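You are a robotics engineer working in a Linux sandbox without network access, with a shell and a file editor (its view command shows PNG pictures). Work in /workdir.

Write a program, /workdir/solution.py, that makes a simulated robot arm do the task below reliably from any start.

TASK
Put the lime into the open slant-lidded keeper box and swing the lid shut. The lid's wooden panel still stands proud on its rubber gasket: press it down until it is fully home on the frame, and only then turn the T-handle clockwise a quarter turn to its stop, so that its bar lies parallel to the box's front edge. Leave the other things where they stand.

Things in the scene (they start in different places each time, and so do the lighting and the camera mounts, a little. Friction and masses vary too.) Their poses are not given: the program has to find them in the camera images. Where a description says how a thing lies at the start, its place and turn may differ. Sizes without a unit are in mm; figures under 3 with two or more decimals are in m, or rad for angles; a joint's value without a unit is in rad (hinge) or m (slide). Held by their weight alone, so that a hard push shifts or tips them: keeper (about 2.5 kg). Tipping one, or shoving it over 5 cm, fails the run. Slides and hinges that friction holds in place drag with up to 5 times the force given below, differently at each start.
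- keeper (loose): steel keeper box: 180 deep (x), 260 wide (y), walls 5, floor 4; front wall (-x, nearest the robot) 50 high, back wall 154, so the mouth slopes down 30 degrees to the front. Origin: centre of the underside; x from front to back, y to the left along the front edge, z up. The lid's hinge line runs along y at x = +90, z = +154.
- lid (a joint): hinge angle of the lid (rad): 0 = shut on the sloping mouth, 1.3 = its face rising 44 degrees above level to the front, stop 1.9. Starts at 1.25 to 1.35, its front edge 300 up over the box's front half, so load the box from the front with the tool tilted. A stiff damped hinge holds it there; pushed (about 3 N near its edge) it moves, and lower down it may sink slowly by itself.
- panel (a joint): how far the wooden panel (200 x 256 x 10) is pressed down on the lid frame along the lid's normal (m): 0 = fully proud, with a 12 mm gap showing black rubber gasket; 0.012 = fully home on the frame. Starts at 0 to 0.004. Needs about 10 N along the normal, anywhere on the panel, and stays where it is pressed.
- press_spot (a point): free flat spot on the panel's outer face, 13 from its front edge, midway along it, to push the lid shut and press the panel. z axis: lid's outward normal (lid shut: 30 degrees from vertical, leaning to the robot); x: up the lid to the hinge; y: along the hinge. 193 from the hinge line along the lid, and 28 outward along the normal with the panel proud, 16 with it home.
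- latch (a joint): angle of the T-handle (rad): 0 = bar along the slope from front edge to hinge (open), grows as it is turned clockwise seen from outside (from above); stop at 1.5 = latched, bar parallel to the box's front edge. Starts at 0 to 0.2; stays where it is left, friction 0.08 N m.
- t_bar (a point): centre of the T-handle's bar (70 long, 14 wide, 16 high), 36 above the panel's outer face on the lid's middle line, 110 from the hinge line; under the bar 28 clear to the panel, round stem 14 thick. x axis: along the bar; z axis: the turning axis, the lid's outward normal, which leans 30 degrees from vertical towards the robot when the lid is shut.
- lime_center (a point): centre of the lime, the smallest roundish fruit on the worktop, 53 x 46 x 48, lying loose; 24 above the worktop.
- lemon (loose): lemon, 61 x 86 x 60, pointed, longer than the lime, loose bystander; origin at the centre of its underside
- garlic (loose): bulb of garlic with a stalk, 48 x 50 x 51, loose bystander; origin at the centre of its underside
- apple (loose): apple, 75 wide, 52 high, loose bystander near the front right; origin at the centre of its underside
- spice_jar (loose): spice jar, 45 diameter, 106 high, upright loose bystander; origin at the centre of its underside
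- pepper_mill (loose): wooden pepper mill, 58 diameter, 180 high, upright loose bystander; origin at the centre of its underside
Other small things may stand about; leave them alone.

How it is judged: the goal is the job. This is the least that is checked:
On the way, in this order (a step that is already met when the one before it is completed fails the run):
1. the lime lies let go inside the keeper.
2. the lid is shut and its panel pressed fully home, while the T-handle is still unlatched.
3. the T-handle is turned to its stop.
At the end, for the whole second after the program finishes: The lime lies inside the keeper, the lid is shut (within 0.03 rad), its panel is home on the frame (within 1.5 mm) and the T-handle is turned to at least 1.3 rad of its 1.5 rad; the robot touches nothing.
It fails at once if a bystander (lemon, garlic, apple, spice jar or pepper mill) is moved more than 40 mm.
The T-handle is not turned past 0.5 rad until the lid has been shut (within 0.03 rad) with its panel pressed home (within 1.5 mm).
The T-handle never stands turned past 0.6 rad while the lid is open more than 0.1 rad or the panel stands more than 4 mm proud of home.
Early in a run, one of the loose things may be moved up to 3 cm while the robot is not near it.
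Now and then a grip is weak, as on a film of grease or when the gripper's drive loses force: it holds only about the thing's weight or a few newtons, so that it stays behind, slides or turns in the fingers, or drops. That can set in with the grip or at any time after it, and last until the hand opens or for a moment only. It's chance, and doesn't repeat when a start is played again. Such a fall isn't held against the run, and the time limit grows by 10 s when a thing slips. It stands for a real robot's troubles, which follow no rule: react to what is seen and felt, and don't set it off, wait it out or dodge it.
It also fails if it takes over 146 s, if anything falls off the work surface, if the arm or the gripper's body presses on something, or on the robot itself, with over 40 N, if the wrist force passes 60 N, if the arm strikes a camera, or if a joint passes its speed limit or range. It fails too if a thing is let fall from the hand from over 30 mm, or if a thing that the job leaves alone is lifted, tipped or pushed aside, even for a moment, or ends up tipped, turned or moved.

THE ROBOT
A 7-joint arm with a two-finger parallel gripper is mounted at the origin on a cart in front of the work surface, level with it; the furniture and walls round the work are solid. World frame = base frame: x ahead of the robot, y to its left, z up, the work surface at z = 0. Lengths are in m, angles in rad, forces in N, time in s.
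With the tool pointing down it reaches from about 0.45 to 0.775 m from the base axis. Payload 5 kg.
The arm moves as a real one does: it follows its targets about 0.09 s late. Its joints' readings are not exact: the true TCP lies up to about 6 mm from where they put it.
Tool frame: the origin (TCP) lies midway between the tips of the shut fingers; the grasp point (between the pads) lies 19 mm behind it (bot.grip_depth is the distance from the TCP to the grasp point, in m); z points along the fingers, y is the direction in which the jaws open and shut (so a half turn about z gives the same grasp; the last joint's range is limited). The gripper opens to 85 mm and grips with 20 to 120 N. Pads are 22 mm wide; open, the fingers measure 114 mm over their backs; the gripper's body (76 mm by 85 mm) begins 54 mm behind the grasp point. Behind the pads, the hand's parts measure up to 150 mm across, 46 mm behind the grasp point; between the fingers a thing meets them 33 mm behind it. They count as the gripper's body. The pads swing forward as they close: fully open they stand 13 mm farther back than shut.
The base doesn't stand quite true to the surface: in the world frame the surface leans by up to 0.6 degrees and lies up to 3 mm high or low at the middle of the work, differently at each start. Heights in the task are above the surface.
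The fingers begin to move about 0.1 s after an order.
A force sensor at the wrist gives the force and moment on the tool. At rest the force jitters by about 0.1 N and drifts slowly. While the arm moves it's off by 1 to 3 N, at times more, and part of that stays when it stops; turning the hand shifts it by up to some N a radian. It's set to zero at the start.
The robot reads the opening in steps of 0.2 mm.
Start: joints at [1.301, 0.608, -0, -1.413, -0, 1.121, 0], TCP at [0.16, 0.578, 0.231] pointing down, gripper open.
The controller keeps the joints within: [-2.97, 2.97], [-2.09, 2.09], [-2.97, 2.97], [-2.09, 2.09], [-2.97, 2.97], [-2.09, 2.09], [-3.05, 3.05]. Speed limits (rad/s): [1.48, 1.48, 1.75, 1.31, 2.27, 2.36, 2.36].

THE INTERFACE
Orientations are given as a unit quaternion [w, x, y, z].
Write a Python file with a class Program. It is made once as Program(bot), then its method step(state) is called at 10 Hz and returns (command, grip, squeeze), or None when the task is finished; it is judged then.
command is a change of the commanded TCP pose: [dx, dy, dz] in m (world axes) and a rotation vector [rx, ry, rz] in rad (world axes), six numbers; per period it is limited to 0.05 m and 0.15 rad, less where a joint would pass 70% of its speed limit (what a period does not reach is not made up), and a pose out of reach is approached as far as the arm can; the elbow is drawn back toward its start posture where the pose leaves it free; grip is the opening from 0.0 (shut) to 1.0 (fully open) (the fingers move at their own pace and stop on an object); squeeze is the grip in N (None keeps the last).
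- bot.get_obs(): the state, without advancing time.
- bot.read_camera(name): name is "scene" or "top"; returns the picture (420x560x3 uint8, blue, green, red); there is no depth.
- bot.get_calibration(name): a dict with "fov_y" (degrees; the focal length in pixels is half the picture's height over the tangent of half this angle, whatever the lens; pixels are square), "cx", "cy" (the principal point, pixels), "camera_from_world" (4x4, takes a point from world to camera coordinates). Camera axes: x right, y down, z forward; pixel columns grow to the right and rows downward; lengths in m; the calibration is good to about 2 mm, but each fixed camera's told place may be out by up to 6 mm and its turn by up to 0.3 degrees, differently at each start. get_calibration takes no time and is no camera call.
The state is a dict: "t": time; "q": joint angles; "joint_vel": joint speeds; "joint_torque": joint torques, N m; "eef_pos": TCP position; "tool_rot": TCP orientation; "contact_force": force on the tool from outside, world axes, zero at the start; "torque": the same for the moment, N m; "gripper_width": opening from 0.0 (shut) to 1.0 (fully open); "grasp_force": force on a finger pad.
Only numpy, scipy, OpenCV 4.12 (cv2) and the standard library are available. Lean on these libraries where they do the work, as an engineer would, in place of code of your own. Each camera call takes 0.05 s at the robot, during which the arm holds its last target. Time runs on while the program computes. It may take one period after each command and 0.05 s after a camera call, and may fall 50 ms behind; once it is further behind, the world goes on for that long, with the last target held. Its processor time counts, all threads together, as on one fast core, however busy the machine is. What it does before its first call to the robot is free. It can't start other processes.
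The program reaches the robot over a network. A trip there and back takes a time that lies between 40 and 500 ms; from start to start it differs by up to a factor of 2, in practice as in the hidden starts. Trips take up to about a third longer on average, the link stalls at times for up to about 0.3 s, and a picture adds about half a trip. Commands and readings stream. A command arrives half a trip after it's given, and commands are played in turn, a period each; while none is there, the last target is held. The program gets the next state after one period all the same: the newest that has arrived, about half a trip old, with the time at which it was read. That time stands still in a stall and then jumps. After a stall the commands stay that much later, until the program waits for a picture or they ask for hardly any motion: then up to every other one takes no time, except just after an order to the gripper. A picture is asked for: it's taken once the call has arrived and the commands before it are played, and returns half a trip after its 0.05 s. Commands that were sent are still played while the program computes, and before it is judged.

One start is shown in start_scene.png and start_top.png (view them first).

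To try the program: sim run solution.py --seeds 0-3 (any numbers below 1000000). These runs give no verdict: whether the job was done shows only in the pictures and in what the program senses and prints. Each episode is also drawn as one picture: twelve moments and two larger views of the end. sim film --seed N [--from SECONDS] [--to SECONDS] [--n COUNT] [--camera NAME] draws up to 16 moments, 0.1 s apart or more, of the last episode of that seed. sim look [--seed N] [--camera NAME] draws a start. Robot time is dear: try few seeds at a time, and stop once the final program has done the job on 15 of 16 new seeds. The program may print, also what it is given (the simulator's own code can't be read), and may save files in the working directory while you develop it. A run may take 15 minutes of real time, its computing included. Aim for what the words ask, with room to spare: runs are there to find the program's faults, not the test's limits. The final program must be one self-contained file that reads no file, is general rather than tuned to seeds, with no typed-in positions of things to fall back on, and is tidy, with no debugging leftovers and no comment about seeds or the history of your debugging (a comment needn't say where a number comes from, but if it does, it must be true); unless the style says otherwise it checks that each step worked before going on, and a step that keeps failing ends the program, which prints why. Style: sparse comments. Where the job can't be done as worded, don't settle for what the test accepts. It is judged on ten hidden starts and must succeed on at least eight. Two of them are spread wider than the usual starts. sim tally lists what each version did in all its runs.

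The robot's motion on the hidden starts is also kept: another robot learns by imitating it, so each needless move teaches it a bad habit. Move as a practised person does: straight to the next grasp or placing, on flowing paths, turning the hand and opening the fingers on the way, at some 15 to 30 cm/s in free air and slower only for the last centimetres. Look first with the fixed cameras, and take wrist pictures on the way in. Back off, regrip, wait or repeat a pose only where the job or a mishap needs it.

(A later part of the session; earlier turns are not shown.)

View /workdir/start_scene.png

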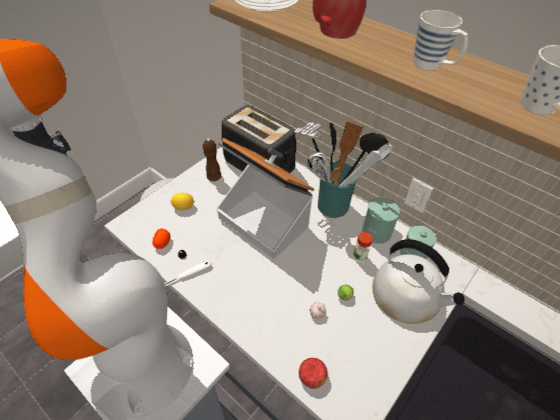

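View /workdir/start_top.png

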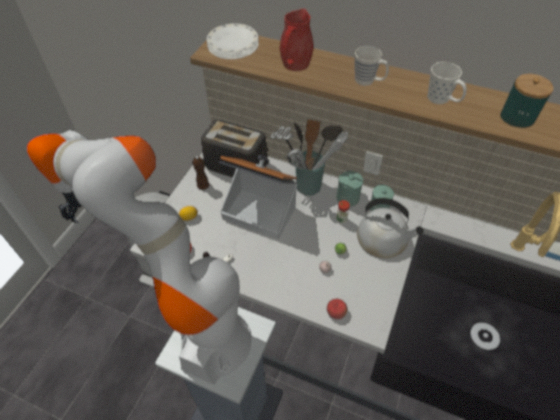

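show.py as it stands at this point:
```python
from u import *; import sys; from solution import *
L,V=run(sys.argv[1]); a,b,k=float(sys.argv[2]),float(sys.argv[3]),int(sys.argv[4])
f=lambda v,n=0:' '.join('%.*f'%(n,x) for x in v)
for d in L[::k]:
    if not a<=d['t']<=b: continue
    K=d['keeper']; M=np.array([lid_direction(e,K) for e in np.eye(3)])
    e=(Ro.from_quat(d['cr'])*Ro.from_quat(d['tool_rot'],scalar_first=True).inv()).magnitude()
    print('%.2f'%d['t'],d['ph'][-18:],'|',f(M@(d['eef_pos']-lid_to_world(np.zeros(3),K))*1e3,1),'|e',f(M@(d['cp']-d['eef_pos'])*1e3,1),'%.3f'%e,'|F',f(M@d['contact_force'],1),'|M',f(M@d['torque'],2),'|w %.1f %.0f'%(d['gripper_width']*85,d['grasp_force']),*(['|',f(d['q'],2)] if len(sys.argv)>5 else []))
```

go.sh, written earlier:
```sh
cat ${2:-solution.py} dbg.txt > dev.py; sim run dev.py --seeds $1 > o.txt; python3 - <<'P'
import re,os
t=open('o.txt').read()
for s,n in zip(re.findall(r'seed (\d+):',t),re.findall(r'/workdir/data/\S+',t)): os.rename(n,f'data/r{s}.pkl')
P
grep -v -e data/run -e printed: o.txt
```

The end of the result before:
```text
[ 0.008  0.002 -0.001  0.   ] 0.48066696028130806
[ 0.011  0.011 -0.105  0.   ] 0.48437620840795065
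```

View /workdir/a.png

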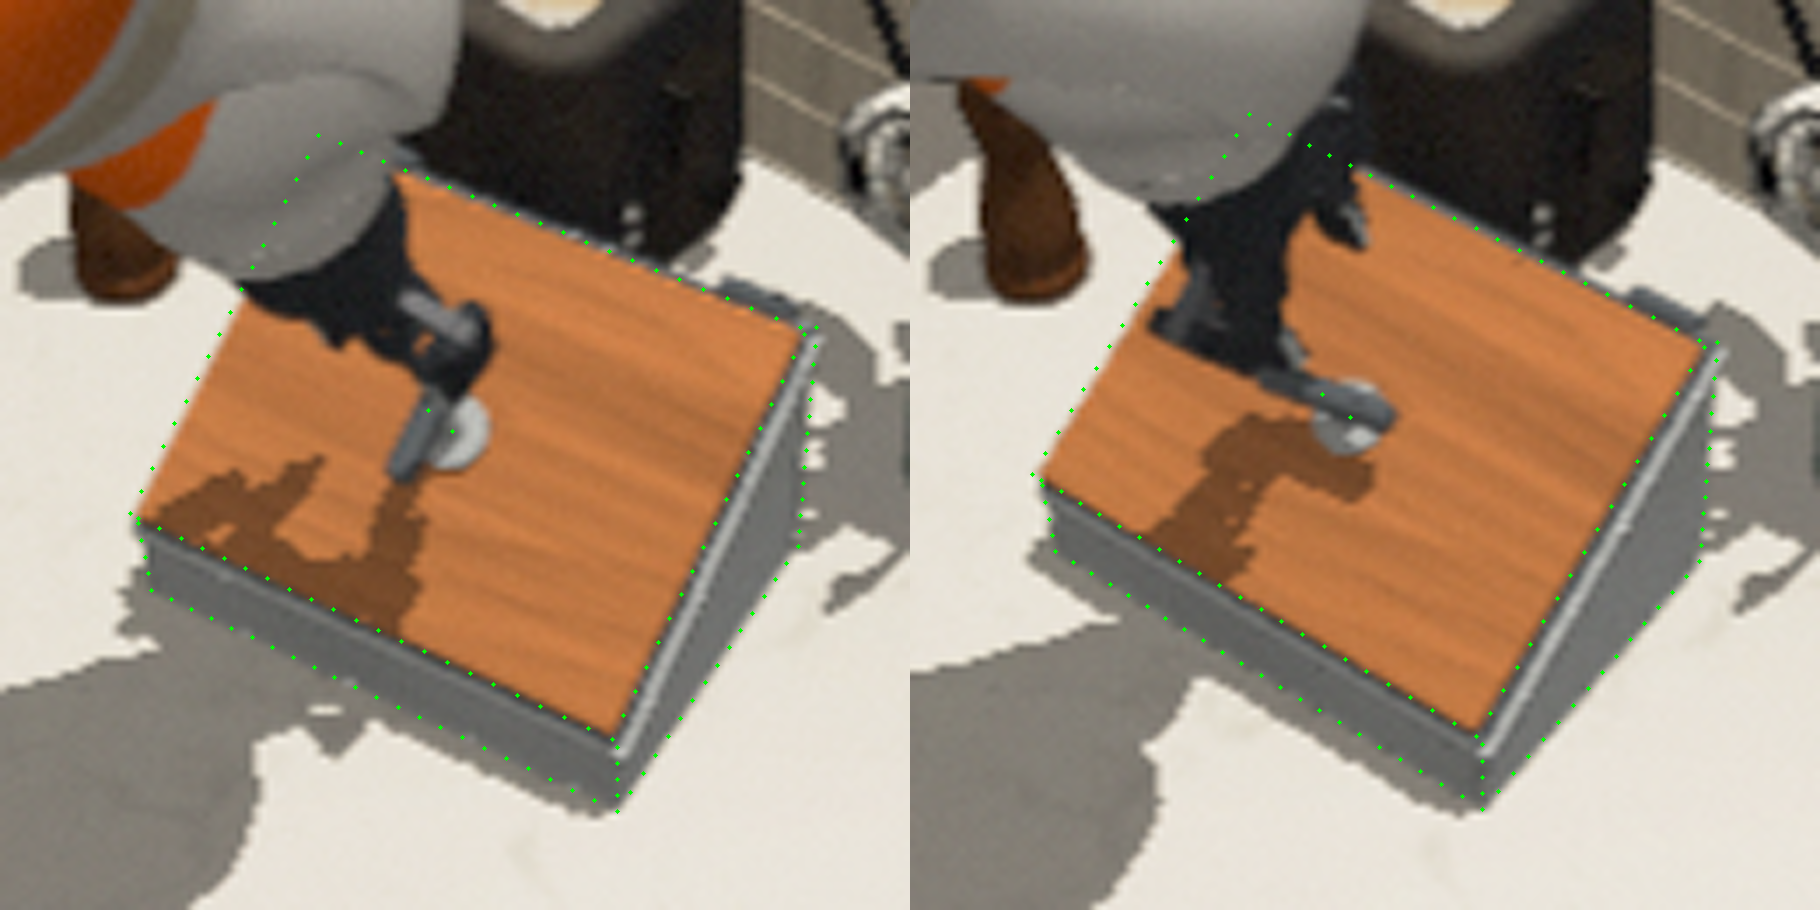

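```bash
cd /workdir; bash go.sh 0-3; python3 show.py 3 14 50 2
```

```text
seed 0: ran (35.97 s, 0.37 s of it while the program computed)
  peaks (forces smoothed over 0.04 s; joint_speed as a share of its limit): {'wrist_N': 37.64, 'joint_speed': 0.66}
      t 6.2 keeper True [-3.  0.  1.] 1.351
      t 6.2 lime True [ 6. 14.] 0.73
      t 6.9 lime True [ 0. -0.] 0.72
      t 16.5 keeper True [ 3. -0. -4.] 1.351
      t 16.5 lime True [-34. -10.] 0.52
      t 26.3 keeper True [ 4. -2.  5.] 0.011
      t 26.3 keeper True [ 0.  1. -2.] 0.0
      t 32.4 turn True face err 4.6 [-3.6 -2.3 17.7] lag 6
      t 34.4 keeper True [  -0.    2. -109.] 0.0
    latch 1.459999999999999
    Done: lime inside, lid shut, panel home, T-handle turned.
seed 1: ran (31.56 s, 0.38 s of it while the program computed)
  peaks (forces smoothed over 0.04 s; joint_speed as a share of its limit): {'wrist_N': 32.49, 'joint_speed': 0.58}
      t 4.8 keeper True [-2.  2.  2.] 1.334
      t 4.8 lime True [ 0. -0.] 0.87
      t 13.2 keeper True [ 5.  1. -9.] 1.317
      t 13.2 lime True [-39. -14.] 0.85
      t 23.0 keeper True [4. 1. 4.] -0.042
      t 23.0 keeper True [-0. -1. -1.] 0.0
      t 28.4 turn True face err 0.4 [ 1.3  0.4 16.9] lag 5
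      t 30.1 keeper True [  0.   5. -66.] 0.0
    latch 1.659999999999999
    Done: lime inside, lid shut, panel home, T-handle turned.
seed 2: ran (38.23 s, 0.38 s of it while the program computed)
  peaks (forces smoothed over 0.04 s; joint_speed as a share of its limit): {'wrist_N': 35.25, 'joint_speed': 0.67}
      t 6.1 keeper True [ 8. 27. -4.] 1.345
      t 6.1 lime True [ 0. -0.] 0.89
      t 16.8 keeper True [ 1. -0.  3.] 1.347
      t 16.8 lime True [-42.   4.] 0.85
      t 28.4 keeper True [ 3. -0.  3.] -0.009
      t 28.4 keeper True [-0. -0. -1.] 0.0
      t 34.7 turn True face err 0.3 [ 1.1  1.4 15.1] lag 6
      t 36.7 keeper True [   2.    2. -168.] 0.0
    latch 1.3799999999999992
    Done: lime inside, lid shut, panel home, T-handle turned.
seed 3: ran (32.12 s, 0.38 s of it while the program computed)
  peaks (forces smoothed over 0.04 s; joint_speed as a share of its limit): {'wrist_N': 36.36, 'joint_speed': 0.61}
      t 3.5 keeper True [0. 0. 0.] 1.35
      t 3.5 lime True [ 1. -0.] 0.86
      t 12.3 keeper True [2. 0. 0.] 1.344
      t 12.3 lime True [-33.  33.] 0.86
      t 22.6 keeper True [ 2. -0. -2.] -0.011
      t 22.6 keeper True [ 0. -0.  1.] 0.0
      t 28.9 turn True face err -2.2 [ 0.7  2.9 15.3] lag 5
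      t 30.6 keeper True [  -1.   -7. -360.] 0.0
    latch 1.3399999999999992
    Done: lime inside, lid shut, panel home, T-handle turned.
seed 0 drawn, picture: /workdir/pics/film_32_0.png
seed 1 drawn, picture: /workdir/pics/film_32_1.png
seed 2 drawn, picture: /workdir/pics/film_32_2.png
seed 3 drawn, picture: /workdir/pics/film_32_3.png
4 run
14.18 shut_lid/follow | 134.5 70.3 115.8 |e 33.0 -0.3 -55.9 0.012 |F -3.7 2.8 1.9 |M -0.67 -0.37 -0.40 |w 0.0 2
14.36 shut_lid/follow | 150.3 70.2 94.0 |e 21.4 -0.2 -48.6 0.001 |F -4.3 2.4 2.3 |M -0.55 -0.64 -0.30 |w 0.0 2
14.57 shut_lid/follow | 163.5 70.1 68.9 |e 10.3 -0.1 -33.2 0.001 |F -3.5 0.7 2.2 |M -0.26 -0.52 -0.15 |w -0.0 2
14.75 shut_lid/follow | 169.1 70.1 53.6 |e 5.4 -0.1 -21.7 0.001 |F -3.4 1.5 2.1 |M -0.22 -0.42 -0.11 |w -0.0 2
14.97 ut_lid/settle/wait | 172.6 70.1 39.8 |e 1.9 -0.1 -8.3 0.001 |F -2.6 0.8 2.8 |M -0.18 -0.35 -0.11 |w -0.0 2
15.18 ut_lid/settle/wait | 174.0 70.1 33.2 |e 0.6 -0.1 -1.7 0.001 |F -3.1 0.5 2.6 |M -0.16 -0.29 -0.09 |w -0.0 1
15.36 ut_lid/settle/wait | 174.2 70.1 31.6 |e 0.3 -0.1 -0.1 0.001 |F -2.9 0.3 2.6 |M -0.12 -0.32 -0.07 |w -0.0 1
15.55 ut_lid/press_panel | 174.2 70.1 31.5 |e 0.0 0.0 -0.8 0.000 |F -2.8 0.2 2.3 |M -0.09 -0.31 -0.05 |w -0.0 1
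15.78 ut_lid/press_panel | 174.2 70.1 31.5 |e 0.0 0.0 -1.6 0.000 |F -2.9 0.1 2.5 |M -0.08 -0.30 -0.06 |w -0.0 1
15.97 ut_lid/press_panel | 174.3 70.0 31.1 |e -0.0 0.0 -1.9 0.000 |F -2.8 -0.2 2.5 |M -0.07 -0.20 -0.04 |w -0.0 1
16.17 ut_lid/press_panel | 174.3 70.0 30.3 |e -0.1 0.0 -1.9 0.000 |F -1.9 0.0 2.7 |M -0.08 -0.10 -0.04 |w -0.0 1
16.38 ut_lid/press_panel | 174.4 70.0 29.5 |e -0.1 0.0 -1.8 0.000 |F -2.0 -0.2 5.2 |M -0.09 0.12 -0.05 |w -0.0 3
16.57 ut_lid/press_panel | 174.4 70.1 28.9 |e -0.1 0.0 -1.7 0.001 |F -2.5 -0.2 9.1 |M -0.05 0.39 -0.05 |w -0.0 5
16.77 ut_lid/press_panel | 174.4 70.1 28.1 |e -0.1 0.0 -1.6 0.000 |F -2.4 -0.3 8.9 |M -0.03 0.38 -0.02 |w -0.0 5
16.97 ut_lid/press_panel | 174.4 70.0 27.7 |e -0.1 0.0 -1.7 0.000 |F -2.4 -0.2 9.2 |M -0.03 0.39 -0.02 |w -0.0 5
17.18 ut_lid/press_panel | 174.4 70.0 27.0 |e -0.1 0.0 -1.7 0.000 |F -2.9 0.2 8.9 |M -0.02 0.35 -0.00 |w -0.0 5
17.36 ut_lid/press_panel | 174.4 70.0 26.3 |e -0.1 0.0 -1.6 0.000 |F -3.0 -0.1 9.1 |M -0.03 0.33 -0.02 |w -0.0 5
17.57 ut_lid/press_panel | 174.4 70.0 25.8 |e -0.1 0.0 -1.7 0.000 |F -3.0 0.1 9.0 |M -0.02 0.32 -0.01 |w -0.0 5
17.77 ut_lid/press_panel | 174.3 70.0 25.1 |e -0.1 0.0 -1.6 0.000 |F -3.3 -0.0 9.0 |M -0.01 0.31 -0.01 |w -0.0 5
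17.98 ut_lid/press_panel | 174.3 70.0 24.5 |e -0.1 0.0 -1.6 0.000 |F -3.6 0.0 9.1 |M 0.00 0.28 -0.01 |w -0.0 5
18.17 ut_lid/press_panel | 174.3 70.0 23.9 |e -0.1 0.0 -1.6 0.000 |F -3.7 -0.5 9.0 |M 0.02 0.28 0.01 |w -0.0 5
18.38 ut_lid/press_panel | 174.3 70.0 23.3 |e -0.1 0.0 -1.6 0.000 |F -4.0 -0.5 8.9 |M 0.04 0.26 -0.00 |w -0.0 5
18.57 ut_lid/press_panel | 174.3 70.0 22.7 |e -0.1 0.0 -1.6 0.000 |F -3.9 -0.7 8.9 |M 0.03 0.27 0.02 |w -0.0 5
18.77 ut_lid/press_panel | 174.3 70.0 22.0 |e -0.1 0.0 -1.6 0.000 |F -3.7 -0.7 8.8 |M 0.01 0.25 0.02 |w -0.0 5
18.94 ut_lid/press_panel | 174.3 70.0 21.6 |e -0.0 0.0 -1.6 0.000 |F -4.0 -0.6 9.0 |M 0.06 0.23 0.02 |w -0.0 5
19.17 ut_lid/press_panel | 174.3 70.0 20.8 |e -0.0 0.0 -1.6 0.000 |F -3.8 -0.8 8.8 |M 0.05 0.21 0.02 |w -0.0 5
19.37 ut_lid/press_panel | 174.3 70.0 20.2 |e -0.0 0.0 -1.6 0.000 |F -3.7 -0.7 9.1 |M 0.05 0.18 0.03 |w -0.0 5
19.56 ut_lid/press_panel | 174.3 70.0 19.7 |e -0.0 0.0 -1.6 0.000 |F -4.0 -0.7 9.0 |M 0.06 0.19 0.02 |w -0.0 5
19.77 ut_lid/press_panel | 174.3 70.0 19.0 |e -0.0 0.0 -1.6 0.000 |F -4.1 -1.1 9.1 |M 0.07 0.16 0.04 |w -0.0 5
19.97 ut_lid/press_panel | 174.3 70.0 18.5 |e -0.0 0.0 -1.6 0.000 |F -3.9 -0.5 9.5 |M 0.08 0.16 0.05 |w -0.0 5
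20.18 ut_lid/press_panel | 174.3 70.0 17.8 |e -0.0 0.0 -1.3 0.000 |F -5.2 -0.8 16.5 |M 0.12 0.67 0.06 |w -0.0 8
20.38 over_handle/follow | 174.3 70.0 17.4 |e -0.5 0.0 0.7 0.001 |F -6.5 -1.0 26.5 |M 0.17 1.31 0.08 |w -0.0 13
20.57 over_handle/follow | 174.3 70.0 17.1 |e -6.2 -0.8 19.8 0.020 |F -8.1 -1.6 34.5 |M 0.23 1.91 0.12 |w -0.0 17
20.77 over_handle/follow | 174.3 70.0 17.3 |e -20.6 -7.6 51.1 0.151 |F -5.1 -1.4 25.2 |M 0.16 1.51 0.09 |w -0.0 13
20.96 over_handle/follow | 172.3 69.8 24.5 |e -39.9 -25.7 63.2 0.312 |F 0.2 0.0 -1.9 |M -0.01 -0.02 0.01 |w 0.0 0
21.17 over_handle/follow | 161.4 66.5 52.7 |e -52.9 -50.7 32.2 0.256 |F -1.3 0.2 -0.7 |M -0.01 0.07 0.00 |w 0.0 0
21.34 over_handle/follow | 146.7 57.1 76.2 |e -49.0 -55.9 1.4 0.116 |F 5.1 0.6 1.2 |M -0.01 0.47 0.00 |w 0.0 0
21.57 d/look/settle/wait | 110.5 31.7 85.0 |e -13.7 -31.7 -8.1 0.012 |F 0.3 -0.2 1.7 |M 0.01 0.34 -0.00 |w 24.5 0
22.28 d/look/settle/wait | 87.3 1.5 73.9 |e 9.6 -1.5 3.0 0.009 |F 0.2 -0.1 -0.2 |M 0.00 0.37 0.02 |w 46.7 0
22.48 d/look/settle/wait | 87.3 1.5 73.9 |e 9.6 -1.5 3.0 0.009 |F 0.2 -0.5 -0.2 |M 0.00 0.33 -0.01 |w 46.7 0
22.65 latch/follow | 89.1 1.8 75.0 |e 3.1 -0.5 -1.9 0.003 |F 0.0 -0.7 -0.0 |M 0.01 0.34 0.02 |w 46.7 0
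22.88 latch/follow | 89.1 1.8 75.0 |e 11.5 -1.4 -12.9 0.023 |F 0.1 -0.3 -0.4 |M -0.00 0.34 0.00 |w 46.7 0
23.06 latch/follow | 89.9 1.7 74.4 |e 17.8 -1.7 -27.7 0.025 |F -0.5 0.1 -0.3 |M 0.00 0.31 0.00 |w 46.7 0
23.28 latch/follow | 97.2 0.7 67.0 |e 13.6 -0.7 -28.5 0.011 |F -0.4 -0.4 -0.2 |M -0.00 0.36 0.00 |w 46.7 0
23.48 ch/close_hand/wait | 105.2 0.1 52.5 |e 5.8 -0.1 -14.7 0.000 |F 0.3 0.2 -0.4 |M 0.01 0.37 0.00 |w 46.7 0
23.68 ch/close_hand/wait | 109.9 0.0 40.9 |e 1.1 -0.0 -3.1 0.000 |F 0.4 -0.4 -0.6 |M 0.01 0.37 -0.00 |w 46.7 0
23.88 ch/close_hand/wait | 111.0 -0.0 37.9 |e -0.0 0.0 -0.1 0.000 |F 0.3 -0.1 0.1 |M 0.01 0.35 0.01 |w 46.7 0
24.07 ch/close_hand/wait | 111.0 -0.0 37.8 |e -0.0 0.0 0.0 0.000 |F 0.3 -0.2 -0.1 |M 0.01 0.37 0.01 |w 22.2 0
24.27 handle/turn_handle | 110.9 0.2 37.9 |e 0.2 -0.1 -0.1 0.020 |F -0.3 1.9 6.1 |M -0.73 0.42 -0.18 |w 12.9 51
24.47 handle/turn_handle | 110.9 0.2 37.9 |e 0.4 0.0 -0.2 0.122 |F -0.8 1.6 6.6 |M -0.74 0.41 -0.18 |w 12.9 51
24.68 handle/turn_handle | 110.9 0.2 37.9 |e 0.6 0.1 -0.3 0.241 |F -1.0 2.6 6.3 |M -0.94 0.43 -0.05 |w 12.9 51
24.88 handle/turn_handle | 111.0 0.3 37.8 |e 0.7 0.1 -0.2 0.302 |F -2.3 2.5 10.2 |M -1.15 0.37 0.06 |w 12.9 53
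25.07 handle/turn_handle | 111.1 0.5 37.8 |e 0.8 0.1 -0.2 0.305 |F -3.3 1.6 13.2 |M -1.54 0.31 0.07 |w 12.9 58
25.27 handle/turn_handle | 111.1 0.6 37.8 |e 1.0 0.1 -0.0 0.304 |F -4.4 1.2 16.5 |M -1.87 0.14 0.09 |w 12.9 65
25.48 handle/turn_handle | 111.0 0.8 37.7 |e 1.1 -0.1 -0.0 0.298 |F -6.2 1.4 10.6 |M -2.12 -0.66 0.06 |w 13.1 69
25.68 handle/turn_handle | 111.2 0.9 37.8 |e 1.0 -0.1 -0.1 0.297 |F -5.9 1.1 9.9 |M -1.66 -0.88 0.08 |w 12.9 63
25.88 handle/turn_handle | 111.3 0.9 37.8 |e 1.0 0.0 -0.2 0.295 |F -5.8 1.9 10.3 |M -1.79 -1.07 0.11 |w 12.9 66
26.07 handle/turn_handle | 111.3 1.0 37.8 |e 1.1 0.0 -0.2 0.299 |F -4.8 1.8 12.3 |M -2.06 -1.23 0.13 |w 13.1 73
26.28 handle/turn_handle | 111.2 1.2 37.7 |e 1.2 0.1 -0.2 0.293 |F -6.6 2.8 10.9 |M -2.03 -1.69 0.13 |w 13.1 73
26.45 handle/turn_handle | 111.1 1.2 37.7 |e 1.2 0.1 -0.2 0.299 |F -6.8 2.8 11.2 |M -1.64 -1.92 0.21 |w 13.1 72
26.65 handle/turn_handle | 111.1 1.3 37.7 |e 1.3 0.2 -0.2 0.231 |F -6.2 1.6 12.8 |M -1.71 -2.22 0.28 |w 13.1 79
26.88 handle/turn_handle | 111.0 1.5 37.7 |e 1.5 0.1 -0.1 0.126 |F -7.4 3.8 12.9 |M -2.11 -2.72 0.26 |w 13.1 85
27.08 handle/turn_handle | 111.0 1.6 37.6 |e 1.5 0.2 -0.1 0.071 |F -6.9 3.4 10.7 |M -1.96 -2.87 0.27 |w 13.1 88
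27.28 handle/turn_handle | 111.0 1.7 37.6 |e 1.5 0.3 -0.2 0.059 |F -6.6 2.8 10.4 |M -1.72 -2.98 0.35 |w 13.1 90
27.48 handle/turn_handle | 111.0 1.9 37.6 |e 1.5 0.2 -0.2 0.060 |F -6.8 3.6 11.3 |M -1.80 -3.01 0.34 |w 13.1 91
27.68 handle/turn_handle | 111.0 2.1 37.6 |e 1.5 0.3 -0.2 0.060 |F -6.8 1.6 13.8 |M -1.45 -2.97 0.40 |w 13.1 92
27.88 handle/turn_handle | 110.9 2.2 37.5 |e 1.7 0.2 -0.1 0.059 |F -7.7 2.3 14.6 |M -1.55 -3.14 0.40 |w 13.1 93
28.08 handle/turn_handle | 110.8 2.4 37.5 |e 1.7 0.1 -0.0 0.059 |F -7.7 2.0 14.6 |M -1.43 -3.25 0.44 |w 13.1 95
28.27 handle/turn_handle | 110.8 2.5 37.5 |e 1.8 0.2 -0.1 0.060 |F -8.1 2.1 13.5 |M -1.48 -3.43 0.45 |w 13.1 96
28.47 handle/turn_handle | 110.8 2.6 37.5 |e 1.7 0.2 -0.1 0.061 |F -8.1 2.8 12.5 |M -1.48 -3.55 0.45 |w 13.1 96
28.68 handle/turn_handle | 110.8 2.7 37.6 |e 1.7 0.2 -0.2 0.060 |F -8.0 2.6 12.3 |M -1.46 -3.60 0.47 |w 13.1 98
28.88 latch/wait | 110.8 2.9 37.5 |e 1.7 0.2 -0.1 0.047 |F -8.2 2.3 12.3 |M -1.41 -3.69 0.50 |w 13.1 99
29.08 latch/wait | 110.7 3.0 37.5 |e 1.8 0.1 -0.1 0.024 |F -8.2 2.3 13.5 |M -1.39 -3.69 0.51 |w 13.1 100
29.27 latch/follow | 110.7 3.2 37.5 |e -0.5 -0.1 7.8 0.005 |F -7.9 2.3 14.1 |M -1.37 -3.76 0.52 |w 13.1 101
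29.48 latch/follow | 112.5 3.1 37.4 |e -15.1 -0.0 36.6 0.000 |F 0.0 -0.2 0.0 |M 0.01 0.37 0.00 |w 38.6 0
29.68 latch/follow | 111.9 3.1 40.1 |e -32.6 -0.0 67.5 0.000 |F 0.4 -0.2 -1.3 |M 0.01 0.38 -0.01 |w 46.7 0
29.88 latch/follow | 105.0 3.1 58.1 |e -35.4 -0.1 66.8 0.001 |F 0.5 -0.9 -1.3 |M 0.02 0.39 -0.01 |w 46.7 0
30.08  | 88.0 -1.0 92.7 |e -18.9 -0.4 33.9 0.001 |F 0.6 0.1 -0.5 |M 0.12 0.34 0.05 |w 46.7 0
```

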